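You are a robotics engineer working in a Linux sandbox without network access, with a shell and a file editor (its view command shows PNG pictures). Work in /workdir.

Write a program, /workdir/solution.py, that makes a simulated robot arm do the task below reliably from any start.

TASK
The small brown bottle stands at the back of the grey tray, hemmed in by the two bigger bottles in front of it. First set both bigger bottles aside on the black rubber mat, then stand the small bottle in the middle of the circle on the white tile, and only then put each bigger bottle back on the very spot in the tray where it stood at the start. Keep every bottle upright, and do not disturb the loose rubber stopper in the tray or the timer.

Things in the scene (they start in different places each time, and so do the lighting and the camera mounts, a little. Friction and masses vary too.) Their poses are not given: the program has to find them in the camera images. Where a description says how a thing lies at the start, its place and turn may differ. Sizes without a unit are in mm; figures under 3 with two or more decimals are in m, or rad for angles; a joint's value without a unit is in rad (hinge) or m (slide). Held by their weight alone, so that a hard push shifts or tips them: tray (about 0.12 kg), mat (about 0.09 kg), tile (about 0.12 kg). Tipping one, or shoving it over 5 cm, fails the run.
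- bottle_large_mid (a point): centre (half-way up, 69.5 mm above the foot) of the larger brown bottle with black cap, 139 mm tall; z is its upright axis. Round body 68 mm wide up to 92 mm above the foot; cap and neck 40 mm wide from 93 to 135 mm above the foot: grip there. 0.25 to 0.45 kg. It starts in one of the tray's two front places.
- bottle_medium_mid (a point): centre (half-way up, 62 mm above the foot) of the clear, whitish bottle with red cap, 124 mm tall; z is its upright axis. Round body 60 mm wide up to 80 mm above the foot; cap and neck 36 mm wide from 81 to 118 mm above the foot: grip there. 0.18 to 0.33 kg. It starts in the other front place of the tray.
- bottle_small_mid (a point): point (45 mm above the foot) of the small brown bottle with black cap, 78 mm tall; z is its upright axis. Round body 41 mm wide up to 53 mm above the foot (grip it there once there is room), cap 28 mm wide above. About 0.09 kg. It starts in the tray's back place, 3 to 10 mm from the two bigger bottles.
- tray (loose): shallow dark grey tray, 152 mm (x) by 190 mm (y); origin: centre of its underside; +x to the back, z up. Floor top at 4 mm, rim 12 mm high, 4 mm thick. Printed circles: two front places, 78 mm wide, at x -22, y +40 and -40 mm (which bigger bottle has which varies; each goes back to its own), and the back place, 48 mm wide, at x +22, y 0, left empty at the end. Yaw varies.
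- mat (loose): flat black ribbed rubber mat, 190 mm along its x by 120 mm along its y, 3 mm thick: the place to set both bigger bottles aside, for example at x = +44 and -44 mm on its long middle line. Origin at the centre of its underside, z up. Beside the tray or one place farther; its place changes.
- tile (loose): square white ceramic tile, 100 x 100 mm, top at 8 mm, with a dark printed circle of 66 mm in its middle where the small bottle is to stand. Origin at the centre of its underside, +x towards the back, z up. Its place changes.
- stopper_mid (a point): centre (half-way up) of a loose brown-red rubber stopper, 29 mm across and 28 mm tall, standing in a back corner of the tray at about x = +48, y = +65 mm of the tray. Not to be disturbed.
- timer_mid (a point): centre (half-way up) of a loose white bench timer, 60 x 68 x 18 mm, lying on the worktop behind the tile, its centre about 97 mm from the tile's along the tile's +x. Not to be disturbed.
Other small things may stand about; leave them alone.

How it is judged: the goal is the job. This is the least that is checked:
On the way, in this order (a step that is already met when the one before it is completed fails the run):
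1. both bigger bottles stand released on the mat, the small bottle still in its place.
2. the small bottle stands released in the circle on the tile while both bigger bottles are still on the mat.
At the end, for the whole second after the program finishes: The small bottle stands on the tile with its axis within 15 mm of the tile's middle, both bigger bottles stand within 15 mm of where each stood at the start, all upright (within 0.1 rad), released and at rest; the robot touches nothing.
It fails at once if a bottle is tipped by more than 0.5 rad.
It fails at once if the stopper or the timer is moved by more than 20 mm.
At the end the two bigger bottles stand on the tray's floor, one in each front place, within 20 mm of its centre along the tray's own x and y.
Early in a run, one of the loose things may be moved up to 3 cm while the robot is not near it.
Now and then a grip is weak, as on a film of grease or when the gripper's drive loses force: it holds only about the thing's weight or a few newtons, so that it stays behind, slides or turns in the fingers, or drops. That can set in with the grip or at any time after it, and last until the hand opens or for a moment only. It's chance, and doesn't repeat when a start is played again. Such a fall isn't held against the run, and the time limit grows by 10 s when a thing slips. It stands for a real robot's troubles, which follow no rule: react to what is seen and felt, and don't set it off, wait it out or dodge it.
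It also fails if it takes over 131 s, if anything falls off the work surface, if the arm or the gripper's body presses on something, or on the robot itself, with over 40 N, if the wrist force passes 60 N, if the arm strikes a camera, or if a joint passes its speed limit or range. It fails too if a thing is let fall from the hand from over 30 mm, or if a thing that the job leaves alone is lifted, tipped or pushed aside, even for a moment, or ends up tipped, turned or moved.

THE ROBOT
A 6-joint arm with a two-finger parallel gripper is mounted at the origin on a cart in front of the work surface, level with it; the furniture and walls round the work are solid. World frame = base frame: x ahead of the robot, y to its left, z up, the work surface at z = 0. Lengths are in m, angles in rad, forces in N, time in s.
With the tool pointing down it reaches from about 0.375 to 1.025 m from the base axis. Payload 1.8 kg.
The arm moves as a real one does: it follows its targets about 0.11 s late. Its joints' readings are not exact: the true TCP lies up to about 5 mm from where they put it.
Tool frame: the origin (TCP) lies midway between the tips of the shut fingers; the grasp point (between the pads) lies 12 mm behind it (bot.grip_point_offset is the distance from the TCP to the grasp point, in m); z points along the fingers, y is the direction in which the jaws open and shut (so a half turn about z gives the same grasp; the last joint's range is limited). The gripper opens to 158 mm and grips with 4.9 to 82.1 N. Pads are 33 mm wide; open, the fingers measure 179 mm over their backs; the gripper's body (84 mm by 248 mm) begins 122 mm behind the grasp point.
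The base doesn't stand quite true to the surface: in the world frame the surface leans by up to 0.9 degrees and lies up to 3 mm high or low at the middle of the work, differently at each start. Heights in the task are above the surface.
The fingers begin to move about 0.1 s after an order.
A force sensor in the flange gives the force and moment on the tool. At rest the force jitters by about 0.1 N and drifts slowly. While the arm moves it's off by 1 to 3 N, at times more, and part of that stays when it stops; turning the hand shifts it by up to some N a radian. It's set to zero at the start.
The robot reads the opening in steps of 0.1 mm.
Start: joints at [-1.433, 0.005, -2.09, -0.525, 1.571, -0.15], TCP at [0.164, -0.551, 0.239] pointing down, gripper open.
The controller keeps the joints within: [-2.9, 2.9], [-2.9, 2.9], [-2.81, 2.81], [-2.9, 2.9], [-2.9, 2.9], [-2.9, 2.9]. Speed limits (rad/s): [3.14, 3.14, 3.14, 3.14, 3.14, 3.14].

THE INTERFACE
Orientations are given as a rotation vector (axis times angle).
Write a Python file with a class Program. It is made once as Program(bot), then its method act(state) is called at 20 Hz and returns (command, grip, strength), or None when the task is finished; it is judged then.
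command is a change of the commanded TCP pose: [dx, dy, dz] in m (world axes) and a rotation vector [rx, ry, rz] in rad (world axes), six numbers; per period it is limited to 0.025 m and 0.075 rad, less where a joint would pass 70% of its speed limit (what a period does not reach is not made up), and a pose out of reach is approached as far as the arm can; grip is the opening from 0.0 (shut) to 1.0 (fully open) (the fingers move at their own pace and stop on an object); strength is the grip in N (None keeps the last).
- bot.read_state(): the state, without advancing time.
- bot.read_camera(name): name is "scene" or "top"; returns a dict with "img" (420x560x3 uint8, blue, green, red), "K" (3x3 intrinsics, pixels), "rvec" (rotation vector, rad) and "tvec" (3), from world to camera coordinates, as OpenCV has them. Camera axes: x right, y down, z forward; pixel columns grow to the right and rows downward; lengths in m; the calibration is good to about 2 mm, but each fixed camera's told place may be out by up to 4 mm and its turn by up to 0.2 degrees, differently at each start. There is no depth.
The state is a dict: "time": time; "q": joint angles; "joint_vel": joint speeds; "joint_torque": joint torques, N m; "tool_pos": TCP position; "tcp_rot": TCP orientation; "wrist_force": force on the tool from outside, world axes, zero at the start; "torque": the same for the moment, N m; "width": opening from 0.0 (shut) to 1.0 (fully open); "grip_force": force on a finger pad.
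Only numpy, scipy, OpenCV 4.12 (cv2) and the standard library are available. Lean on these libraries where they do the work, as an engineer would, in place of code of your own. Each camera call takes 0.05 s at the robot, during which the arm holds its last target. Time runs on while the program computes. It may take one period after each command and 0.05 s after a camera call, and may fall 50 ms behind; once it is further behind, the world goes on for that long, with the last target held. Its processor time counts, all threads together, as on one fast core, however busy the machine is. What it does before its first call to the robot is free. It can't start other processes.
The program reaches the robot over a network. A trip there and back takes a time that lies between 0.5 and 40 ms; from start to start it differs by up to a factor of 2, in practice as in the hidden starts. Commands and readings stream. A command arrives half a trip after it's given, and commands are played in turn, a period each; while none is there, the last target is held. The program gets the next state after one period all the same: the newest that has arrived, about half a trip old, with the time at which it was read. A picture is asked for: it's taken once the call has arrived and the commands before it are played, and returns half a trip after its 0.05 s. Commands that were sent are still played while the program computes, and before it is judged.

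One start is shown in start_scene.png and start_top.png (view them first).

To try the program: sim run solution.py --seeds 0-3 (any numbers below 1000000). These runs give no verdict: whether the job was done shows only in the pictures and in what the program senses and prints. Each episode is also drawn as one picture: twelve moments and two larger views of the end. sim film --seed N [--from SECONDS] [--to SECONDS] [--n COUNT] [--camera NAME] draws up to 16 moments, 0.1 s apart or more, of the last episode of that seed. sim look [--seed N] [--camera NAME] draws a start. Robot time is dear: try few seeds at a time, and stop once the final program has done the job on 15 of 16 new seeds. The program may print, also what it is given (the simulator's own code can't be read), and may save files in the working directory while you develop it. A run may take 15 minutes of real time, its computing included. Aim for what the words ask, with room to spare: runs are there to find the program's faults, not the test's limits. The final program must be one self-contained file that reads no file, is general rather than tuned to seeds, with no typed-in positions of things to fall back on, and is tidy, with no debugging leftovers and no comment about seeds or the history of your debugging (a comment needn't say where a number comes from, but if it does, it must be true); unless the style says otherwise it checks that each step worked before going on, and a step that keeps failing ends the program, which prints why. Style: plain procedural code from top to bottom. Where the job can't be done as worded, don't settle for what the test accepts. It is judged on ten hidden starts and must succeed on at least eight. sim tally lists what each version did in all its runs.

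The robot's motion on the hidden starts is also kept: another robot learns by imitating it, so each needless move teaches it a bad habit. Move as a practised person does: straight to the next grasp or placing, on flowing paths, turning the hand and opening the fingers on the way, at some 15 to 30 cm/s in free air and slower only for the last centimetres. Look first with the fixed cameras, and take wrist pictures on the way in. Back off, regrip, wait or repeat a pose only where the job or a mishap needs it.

View /workdir/start_scene.png

View /workdir/start_top.png

```bash
cd /workdir; ls -la; sim --help; sim run --help; sim look --help; sim film --help; nproc; python3 -c "import numpy, scipy, cv2; print(numpy.__version__, scipy.__version__, cv2.__version__)"
```

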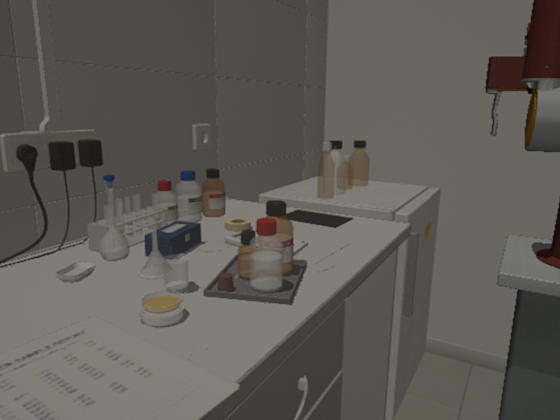

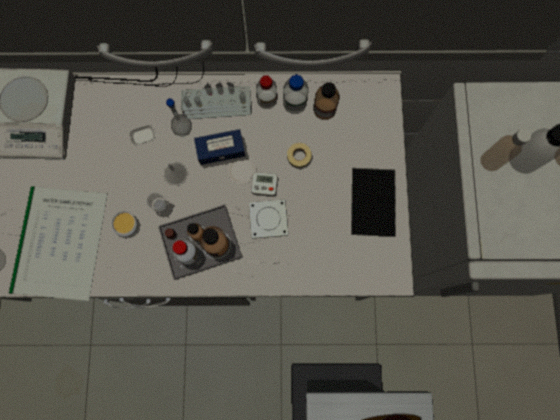

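```text
total 644
drwxr-xr-x  3 agent agent   4096 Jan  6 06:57 .
drwxr-xr-x 23 root  root    4096 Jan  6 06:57 ..
drwxr-xr-x  2 agent agent   4096 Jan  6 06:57 pics
-rw-r--r--  1 agent agent 247731 Jan  1  1970 start_scene.png
-rw-r--r--  1 agent agent 394933 Jan  1  1970 start_top.png
usage: sim [-h] {run,look,film,tally} ...

positional arguments:
  {run,look,film,tally}

options:
  -h, --help            show this help message and exit
usage: sim run [-h] [--seeds SEEDS] [--film] program

positional arguments:
  program

options:
  -h, --help     show this help message and exit
  --seeds SEEDS
  --film
usage: sim look [-h] [--seed SEED] [--camera CAMERA]

options:
  -h, --help       show this help message and exit
  --seed SEED
  --camera CAMERA
usage: sim film [-h] [--seed SEED] [--from START] [--to STOP] [--n N]
                [--camera CAMERA]

options:
  -h, --help       show this help message and exit
  --seed SEED
  --from START
  --to STOP
  --n N
  --camera CAMERA
4
2.3.5 1.16.1 4.12.0
```

```bash
cd /workdir; mkdir -p data; cat > dump.py <<'E'
import numpy as np, cv2, pickle, time, os
class Program:
    def __init__(s, bot):
        d={}
        for n in ("scene","top"):
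            d[n]=[bot.read_camera(n) for _ in range(4)]
        d['state']=bot.read_state()
        k=len(os.listdir('data'))
        pickle.dump(d,open(f'data/d{k:02d}.pkl','wb'))
        print(k,d['state'],[x for x in dir(bot) if x[0]!='_'],bot.grip_point_offset)
        for n in ("scene","top"):
            c=d[n][0];R=cv2.Rodrigues(np.array(c['rvec']))[0]
            print(n,c.keys(),c['K'],-R.T@c['tvec'],R)
    def act(s,st): return None
E
sim run dump.py --seeds 0-1; ls data pics; sim look --seed 2; sim look --seed 2 --camera top; sim tally
```

```text
seed 0: ran (1.95 s)
  peaks (forces smoothed over 0.04 s; joint_speed as a share of its limit): {'wrist_N': 2.62, 'joint_speed': 0.01}
  printed:
    1 {'time': 0.6333, 'q': array([-1.43246959,  0.01063169, -2.10056167, -0.5183007 ,  1.57083425,
           -0.15050424]), 'joint_vel': array([-0.00107791,  0.00474056, -0.01125279,  0.00633503, -0.00390031,
           -0.00064542]), 'joint_torque': array([-1.11558404e-01, -2.44233203e+01,  2.41099966e+01, -5.30967552e+00,
           -8.72051780e-03, -5.32016274e-03]), 'tool_pos': array([ 0.16273289, -0.54346989,  0.22853706]), 'tcp_rot': array([-2.50531725,  1.86914875,  0.0242288 ]), 'wrist_force': array([-0.30014615,  0.61193518, -2.33988168]), 'torque': array([0.05910443, 0.02204347, 0.0071378 ]), 'grip_force': 0.0, 'width': 1.0002533569799847} ['MotionError', 'grip_point_offset', 'read_camera', 'read_state'] 0.0115
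    scene dict_keys(['img', 'K', 'rvec', 'tvec']) [[436.36266729   0.         281.05753024]
     [  0.         436.36266729 209.85257062]
     [  0.           0.           1.        ]] [0.11991444 1.09487587 0.31761428] [[-0.88623194 -0.46237293 -0.02835886]
     [-0.08792035  0.22799129 -0.96968551]
     [ 0.4548219  -0.85687295 -0.24270515]]
    top dict_keys(['img', 'K', 'rvec', 'tvec']) [[511.91734784   0.         276.49871056]
     [  0.         511.91734784 208.59738566]
     [  0.           0.           1.        ]] [0.32857595 0.24671073 1.35891786] [[-0.0027183  -0.99997144 -0.0070526 ]
     [-0.97628562  0.00418046 -0.2164461 ]
     [ 0.2164694   0.00629698 -0.9762691 ]]
seed 1: ran (2.02 s)
  peaks (forces smoothed over 0.04 s; joint_speed as a share of its limit): {'wrist_N': 2.62, 'joint_speed': 0.01}
  printed:
    0 {'time': 0.7, 'q': array([-1.43265138,  0.01054898, -2.10018834, -0.5186266 ,  1.57066558,
           -0.15049851]), 'joint_vel': array([ 0.0031222 , -0.00778359,  0.01231334, -0.01127862,  0.00119132,
            0.00138953]), 'joint_torque': array([ 3.09187499e-01, -2.46986183e+01,  2.40371585e+01, -5.30245045e+00,
            4.26094706e-02,  2.85150649e-03]), 'tool_pos': array([ 0.16262494, -0.54380757,  0.22885405]), 'tcp_rot': array([-2.50568753,  1.8697872 ,  0.02356041]), 'wrist_force': array([-0.07237192,  0.62697523, -1.99607715]), 'torque': array([0.05573736, 0.01769482, 0.01318359]), 'grip_force': 0.0, 'width': 1.0002533569799847} ['MotionError', 'grip_point_offset', 'read_camera', 'read_state'] 0.0115
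    scene dict_keys(['img', 'K', 'rvec', 'tvec']) [[436.36266729   0.         281.05753024]
     [  0.         436.36266729 209.85257062]
     [  0.           0.           1.        ]] [0.13904702 1.115556   0.3171853 ] [[-0.86977733 -0.49338769  0.00748263]
     [-0.12942375  0.21347133 -0.96833852]
     [ 0.47616898 -0.84320732 -0.2495286 ]]
    top dict_keys(['img', 'K', 'rvec', 'tvec']) [[511.91734784   0.         276.49871056]
     [  0.         511.91734784 208.59738566]
     [  0.           0.           1.        ]] [0.34729944 0.24772279 1.35631986] [[-0.01897515 -0.9998048   0.00550526]
     [-0.98341004  0.01766991 -0.18053384]
     [ 0.18040132 -0.00883958 -0.98355337]]
2 run
data:
d00.pkl
d01.pkl

pics:
picture: /workdir/pics/look_1.png
picture: /workdir/pics/look_2.png
version 1, dump.py: 2 runs, on seeds 0-1; peak wrist force 3 N, highest fall 0 mm, largest shift of a thing to be left alone 0 mm
The program as it stands hasn't run.
```

```bash
cd /workdir; sed -i "s/print(k,d\['state'\].*/print(k)/; s/print(n,c.keys.*/print(n,-R.T@c['tvec'])/; s/k=len(os.listdir('data'))/k=int(abs(d['top'][0]['tvec'][0])*1e7)%100000/" dump.py; sim run dump.py --seeds 2-11 | grep -v peaks; ls data; python3 -c "
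import cv2
for i in (1,2): print(cv2.imread(f'pics/look_{i}.png').shape)"
```

View /workdir/pics/look_1.png

View /workdir/pics/look_2.png

```text
seed 2: ran (2.02 s)
  printed:
    78702
    scene [0.11496126 1.09223998 0.32524287]
    top [0.31135157 0.22568928 1.378372  ]
seed 3: ran (2.0 s)
  printed:
    33907
    scene [0.11996868 1.1054344  0.31656943]
    top [0.31004682 0.23356678 1.36854882]
seed 4: ran (2.02 s)
  printed:
    57650
    scene [0.13437651 1.11911465 0.33691361]
    top [0.34417482 0.24868746 1.35594352]
seed 5: ran (1.95 s)
  printed:
    11366
    scene [0.12586828 1.11983607 0.32039392]
    top [0.30643044 0.2278715  1.37924238]
seed 6: ran (2.02 s)
  printed:
    910
    scene [0.14071936 1.12280161 0.34296339]
    top [0.32948843 0.22282482 1.38490956]
seed 7: ran (1.99 s)
  printed:
    89887
    scene [0.10425437 1.0987309  0.31426365]
    top [0.32281207 0.24015823 1.34894182]
seed 8: ran (2.01 s)
  printed:
    96397
    scene [0.10553524 1.11617379 0.33042261]
    top [0.31211429 0.25477167 1.3712369 ]
seed 9: ran (1.97 s)
  printed:
    25002
    scene [0.1207025  1.13023915 0.30854937]
    top [0.316267   0.24712502 1.37823955]
seed 10: ran (1.92 s)
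  printed:
    13649
    scene [0.10988942 1.11505509 0.31863882]
    top [0.33263184 0.23524274 1.38749161]
seed 11: ran (2.02 s)
  printed:
    58009
    scene [0.1056135  1.12229428 0.32016784]
    top [0.30018505 0.25084692 1.34580498]
10 run
d00.pkl
d01.pkl
d11366.pkl
d13649.pkl
d25002.pkl
d33907.pkl
d57650.pkl
d58009.pkl
d78702.pkl
d89887.pkl
d910.pkl
d96397.pkl
(420, 560, 3)
(420, 560, 3)
```

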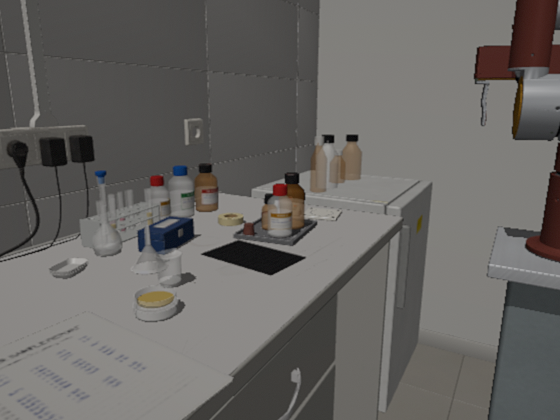

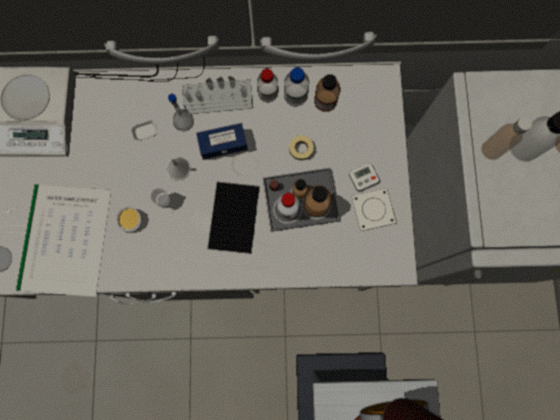

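```bash
cd /workdir; cat > util.py <<'E'
import pickle, numpy as np, cv2
ids="00 01 78702 33907 57650 11366 910 89887 96397 25002 13649 58009".split()
def load(i): return pickle.load(open(f'data/d{ids[i]}.pkl','rb'))
def proj(c,P):
    return cv2.projectPoints(np.asarray(P,float).reshape(-1,3),np.array(c['rvec']),np.array(c['tvec']),np.array(c['K']),None)[0].reshape(-1,2)
def ortho(c,img,z=0,res=0.001,x0=.42,x1=.85,y0=-.15,y1=.65):
    xs=np.arange(x1,x0,-res);ys=np.arange(y1,y0,-res)
    X,Y=np.meshgrid(xs,ys,indexing='ij')
    uv=proj(c,np.stack([X,Y,X*0+z],-1)).reshape(*X.shape,2).astype(np.float32)
    return cv2.remap(img,uv[...,0],uv[...,1],cv2.INTER_CUBIC)
E
python3 -c "
from util import *
T=[];S=[]
for i in range(12):
    d=load(i)
    o=ortho(d['top'][0],d['top'][0]['img'],res=.00125)
    T.append(cv2.convertScaleAbs(o,alpha=1.4))
    S.append(cv2.convertScaleAbs(cv2.resize(d['scene'][0]['img'][160:320,140:420],None,fx=2.3,fy=2.3,interpolation=cv2.INTER_CUBIC),alpha=1.4))
cv2.imwrite('pics/t.png',np.vstack([np.hstack(T[i:i+3]) for i in range(0,12,3)]))
cv2.imwrite('pics/s.png',np.vstack([np.hstack(S[i:i+3]) for i in range(0,12,3)]))
d=load(0);print((d['top'][0]['img'].astype(float)-d['top'][1]['img']).std(),(d['scene'][0]['img'].astype(float)-d['scene'][1]['img']).std())
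"
```

View /workdir/pics/t.png

View /workdir/pics/s.png

```text
4.3104043418796225 0.8955336649926641
```

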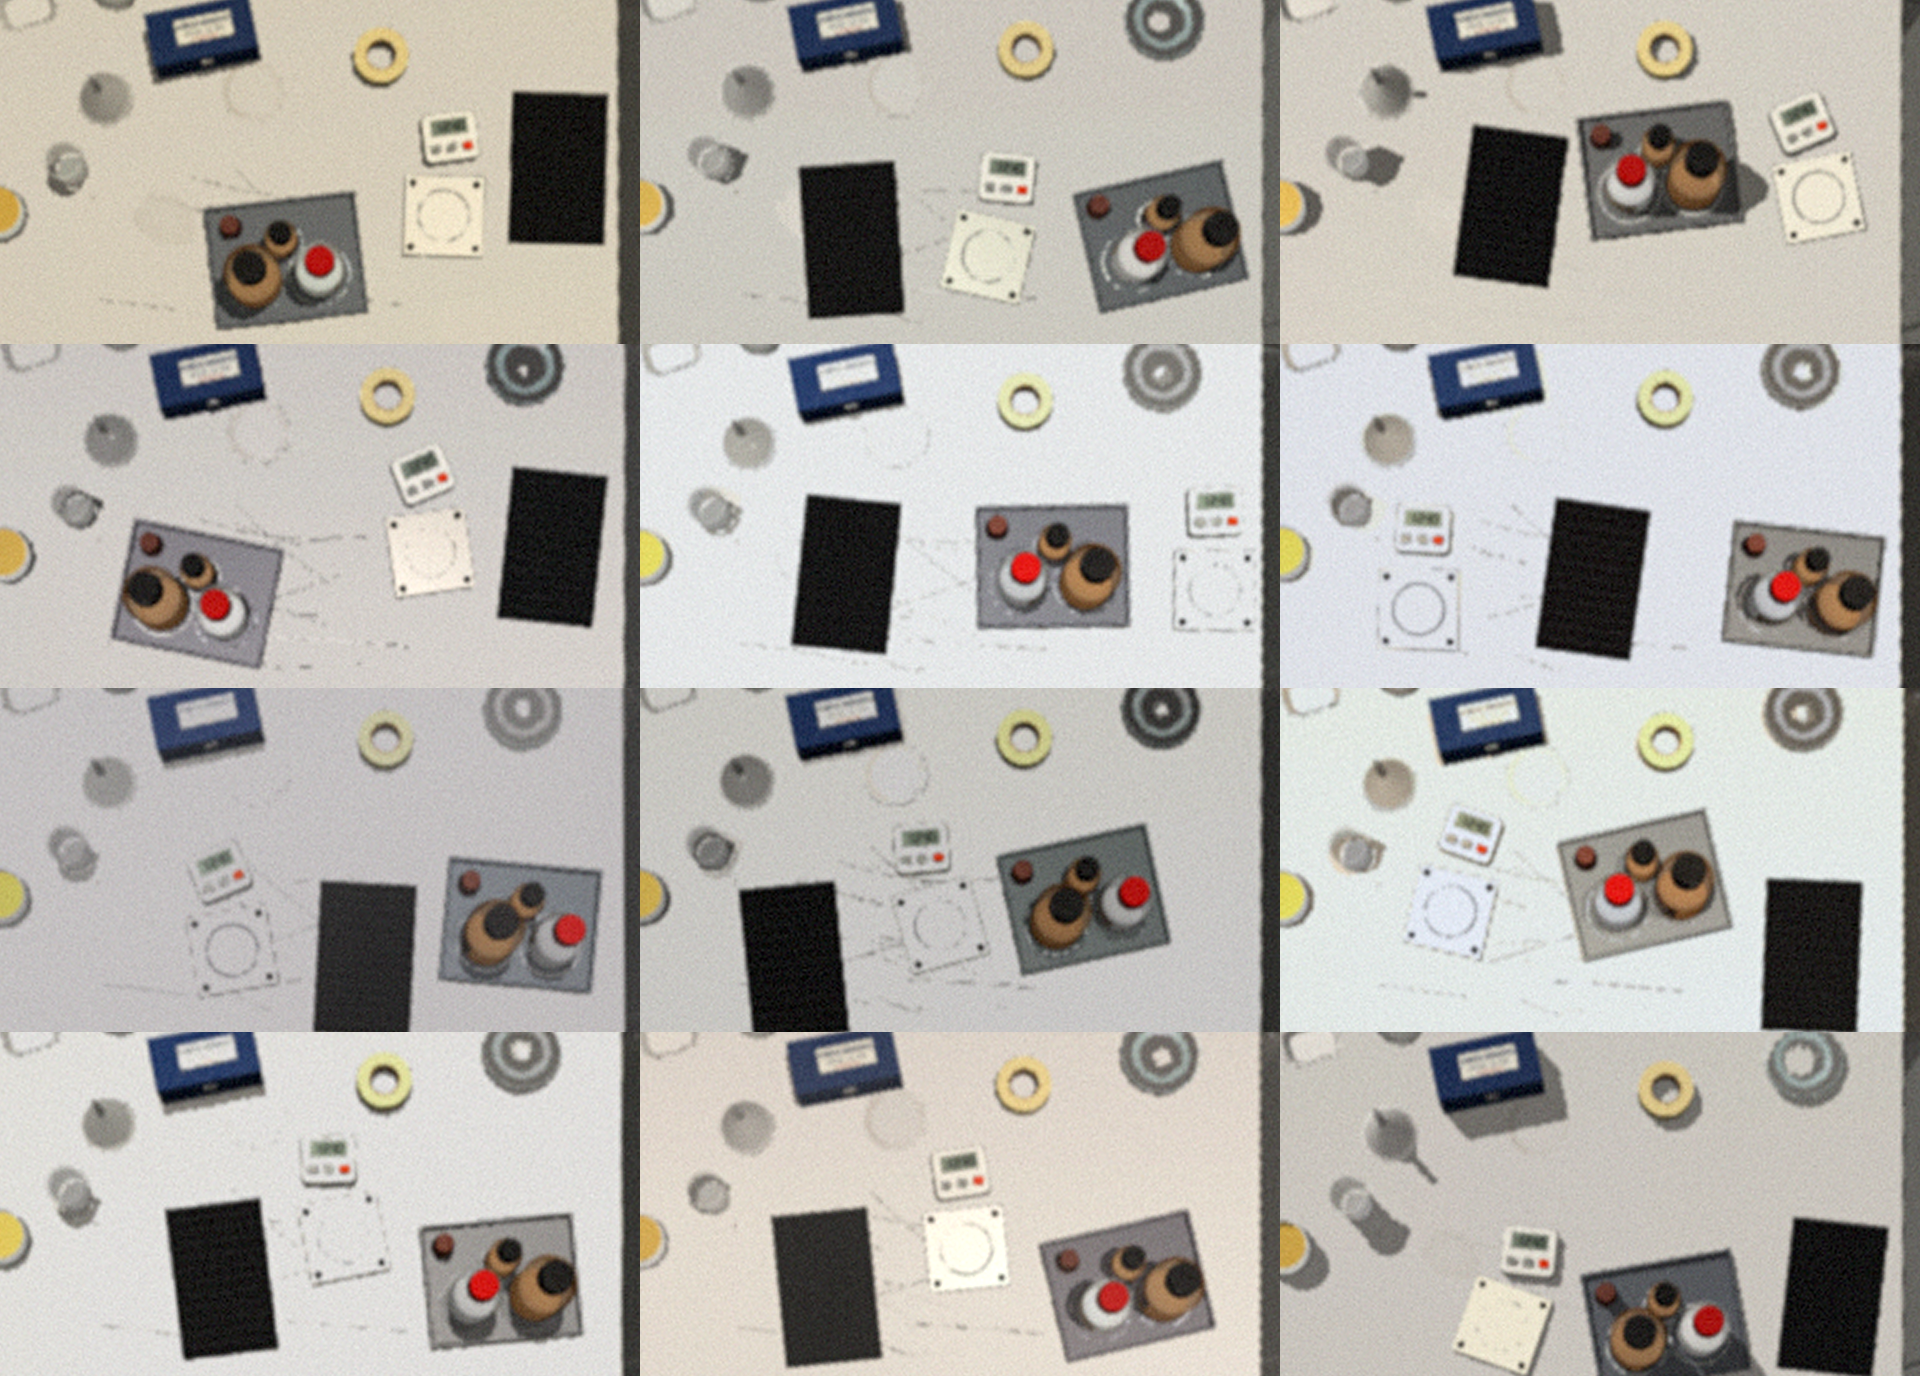

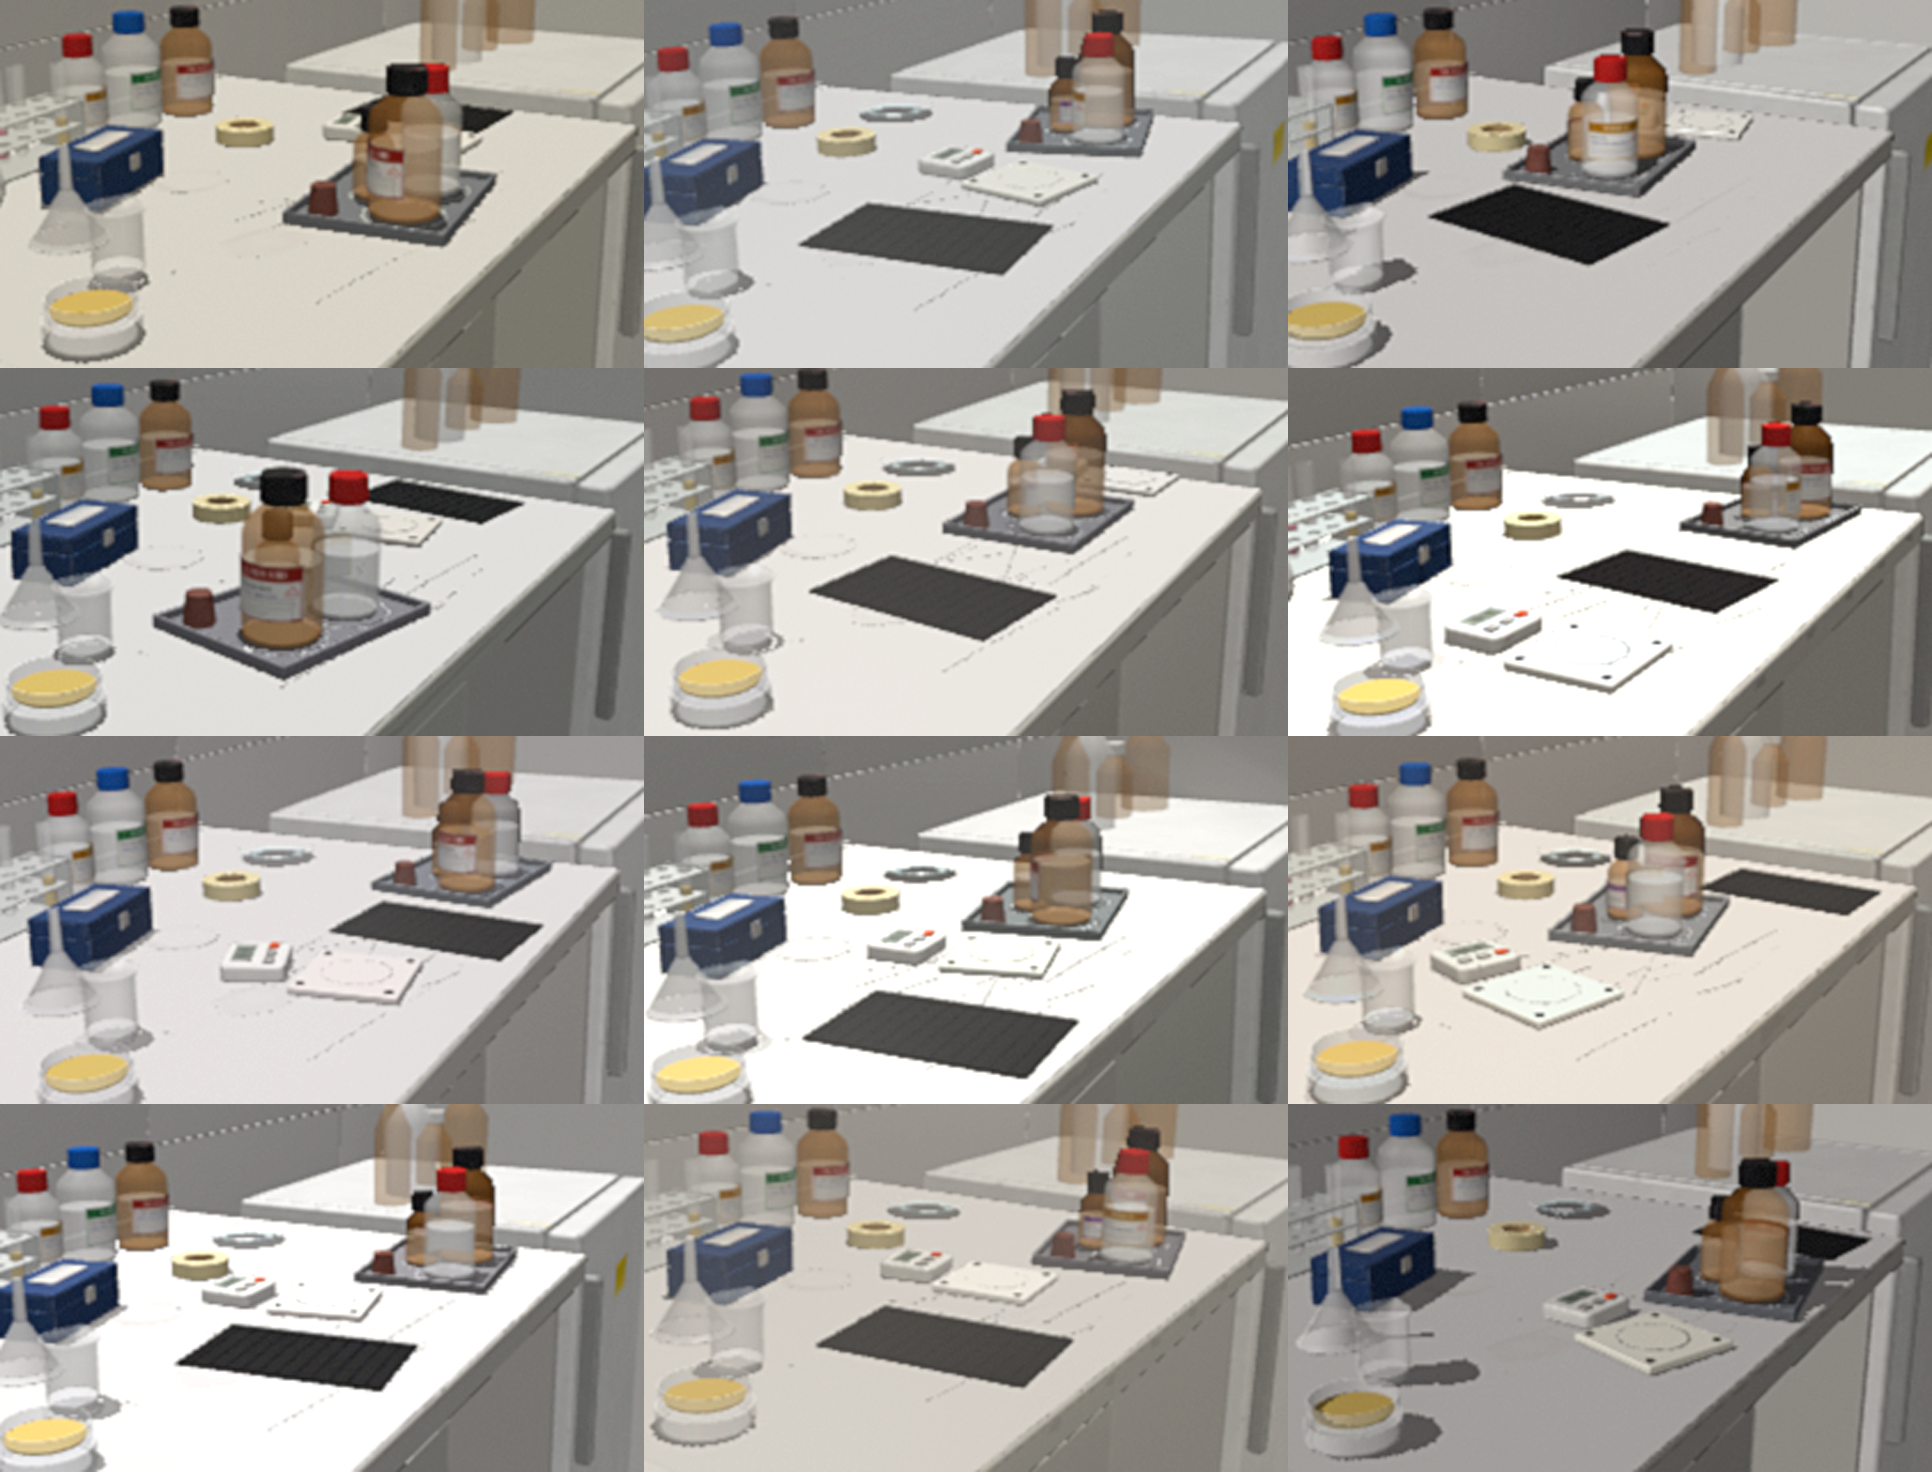

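```bash
cd /workdir; mkdir -p looks; for s in $(seq 20 55); do p=$(sim look --seed $s --camera top | awk '{print $2}'); mv $p looks/t$s.png; done; python3 -c "
from util import *
T=[cv2.convertScaleAbs(cv2.resize(cv2.imread(f'looks/t{s}.png')[110:310,110:430],None,fx=1,fy=1),alpha=1.4) for s in range(20,56)]
cv2.imwrite('pics/t.png',np.vstack([np.hstack(T[i:i+6]) for i in range(0,36,6)]))
T=[]
for i,(x,y) in ((0,(.55,.2)),(5,(.55,.05)),(11,(.5,.1)),(6,(.55,.1))):
  d=load(i);T.append(cv2.convertScaleAbs(ortho(d['top'][0],d['top'][0]['img'],res=.0005,x0=x-.14,x1=x+.1401,y0=y-.22,y1=y+.2201),alpha=1.5)[:560,:880])
cv2.imwrite('pics/s.png',np.vstack([np.hstack(T[:2]),np.hstack(T[2:])]))
"; sim tally
```

View /workdir/pics/t.png

View /workdir/pics/s.png

```text
version 1, dump.py: 2 runs, on seeds 0-1; peak wrist force 3 N, highest fall 0 mm, largest shift of a thing to be left alone 0 mm
version 2, dump.py: 10 runs, on seeds 2-11; peak wrist force 3 N, highest fall 0 mm, largest shift of a thing to be left alone 0 mm
The program as it stands hasn't run.
```

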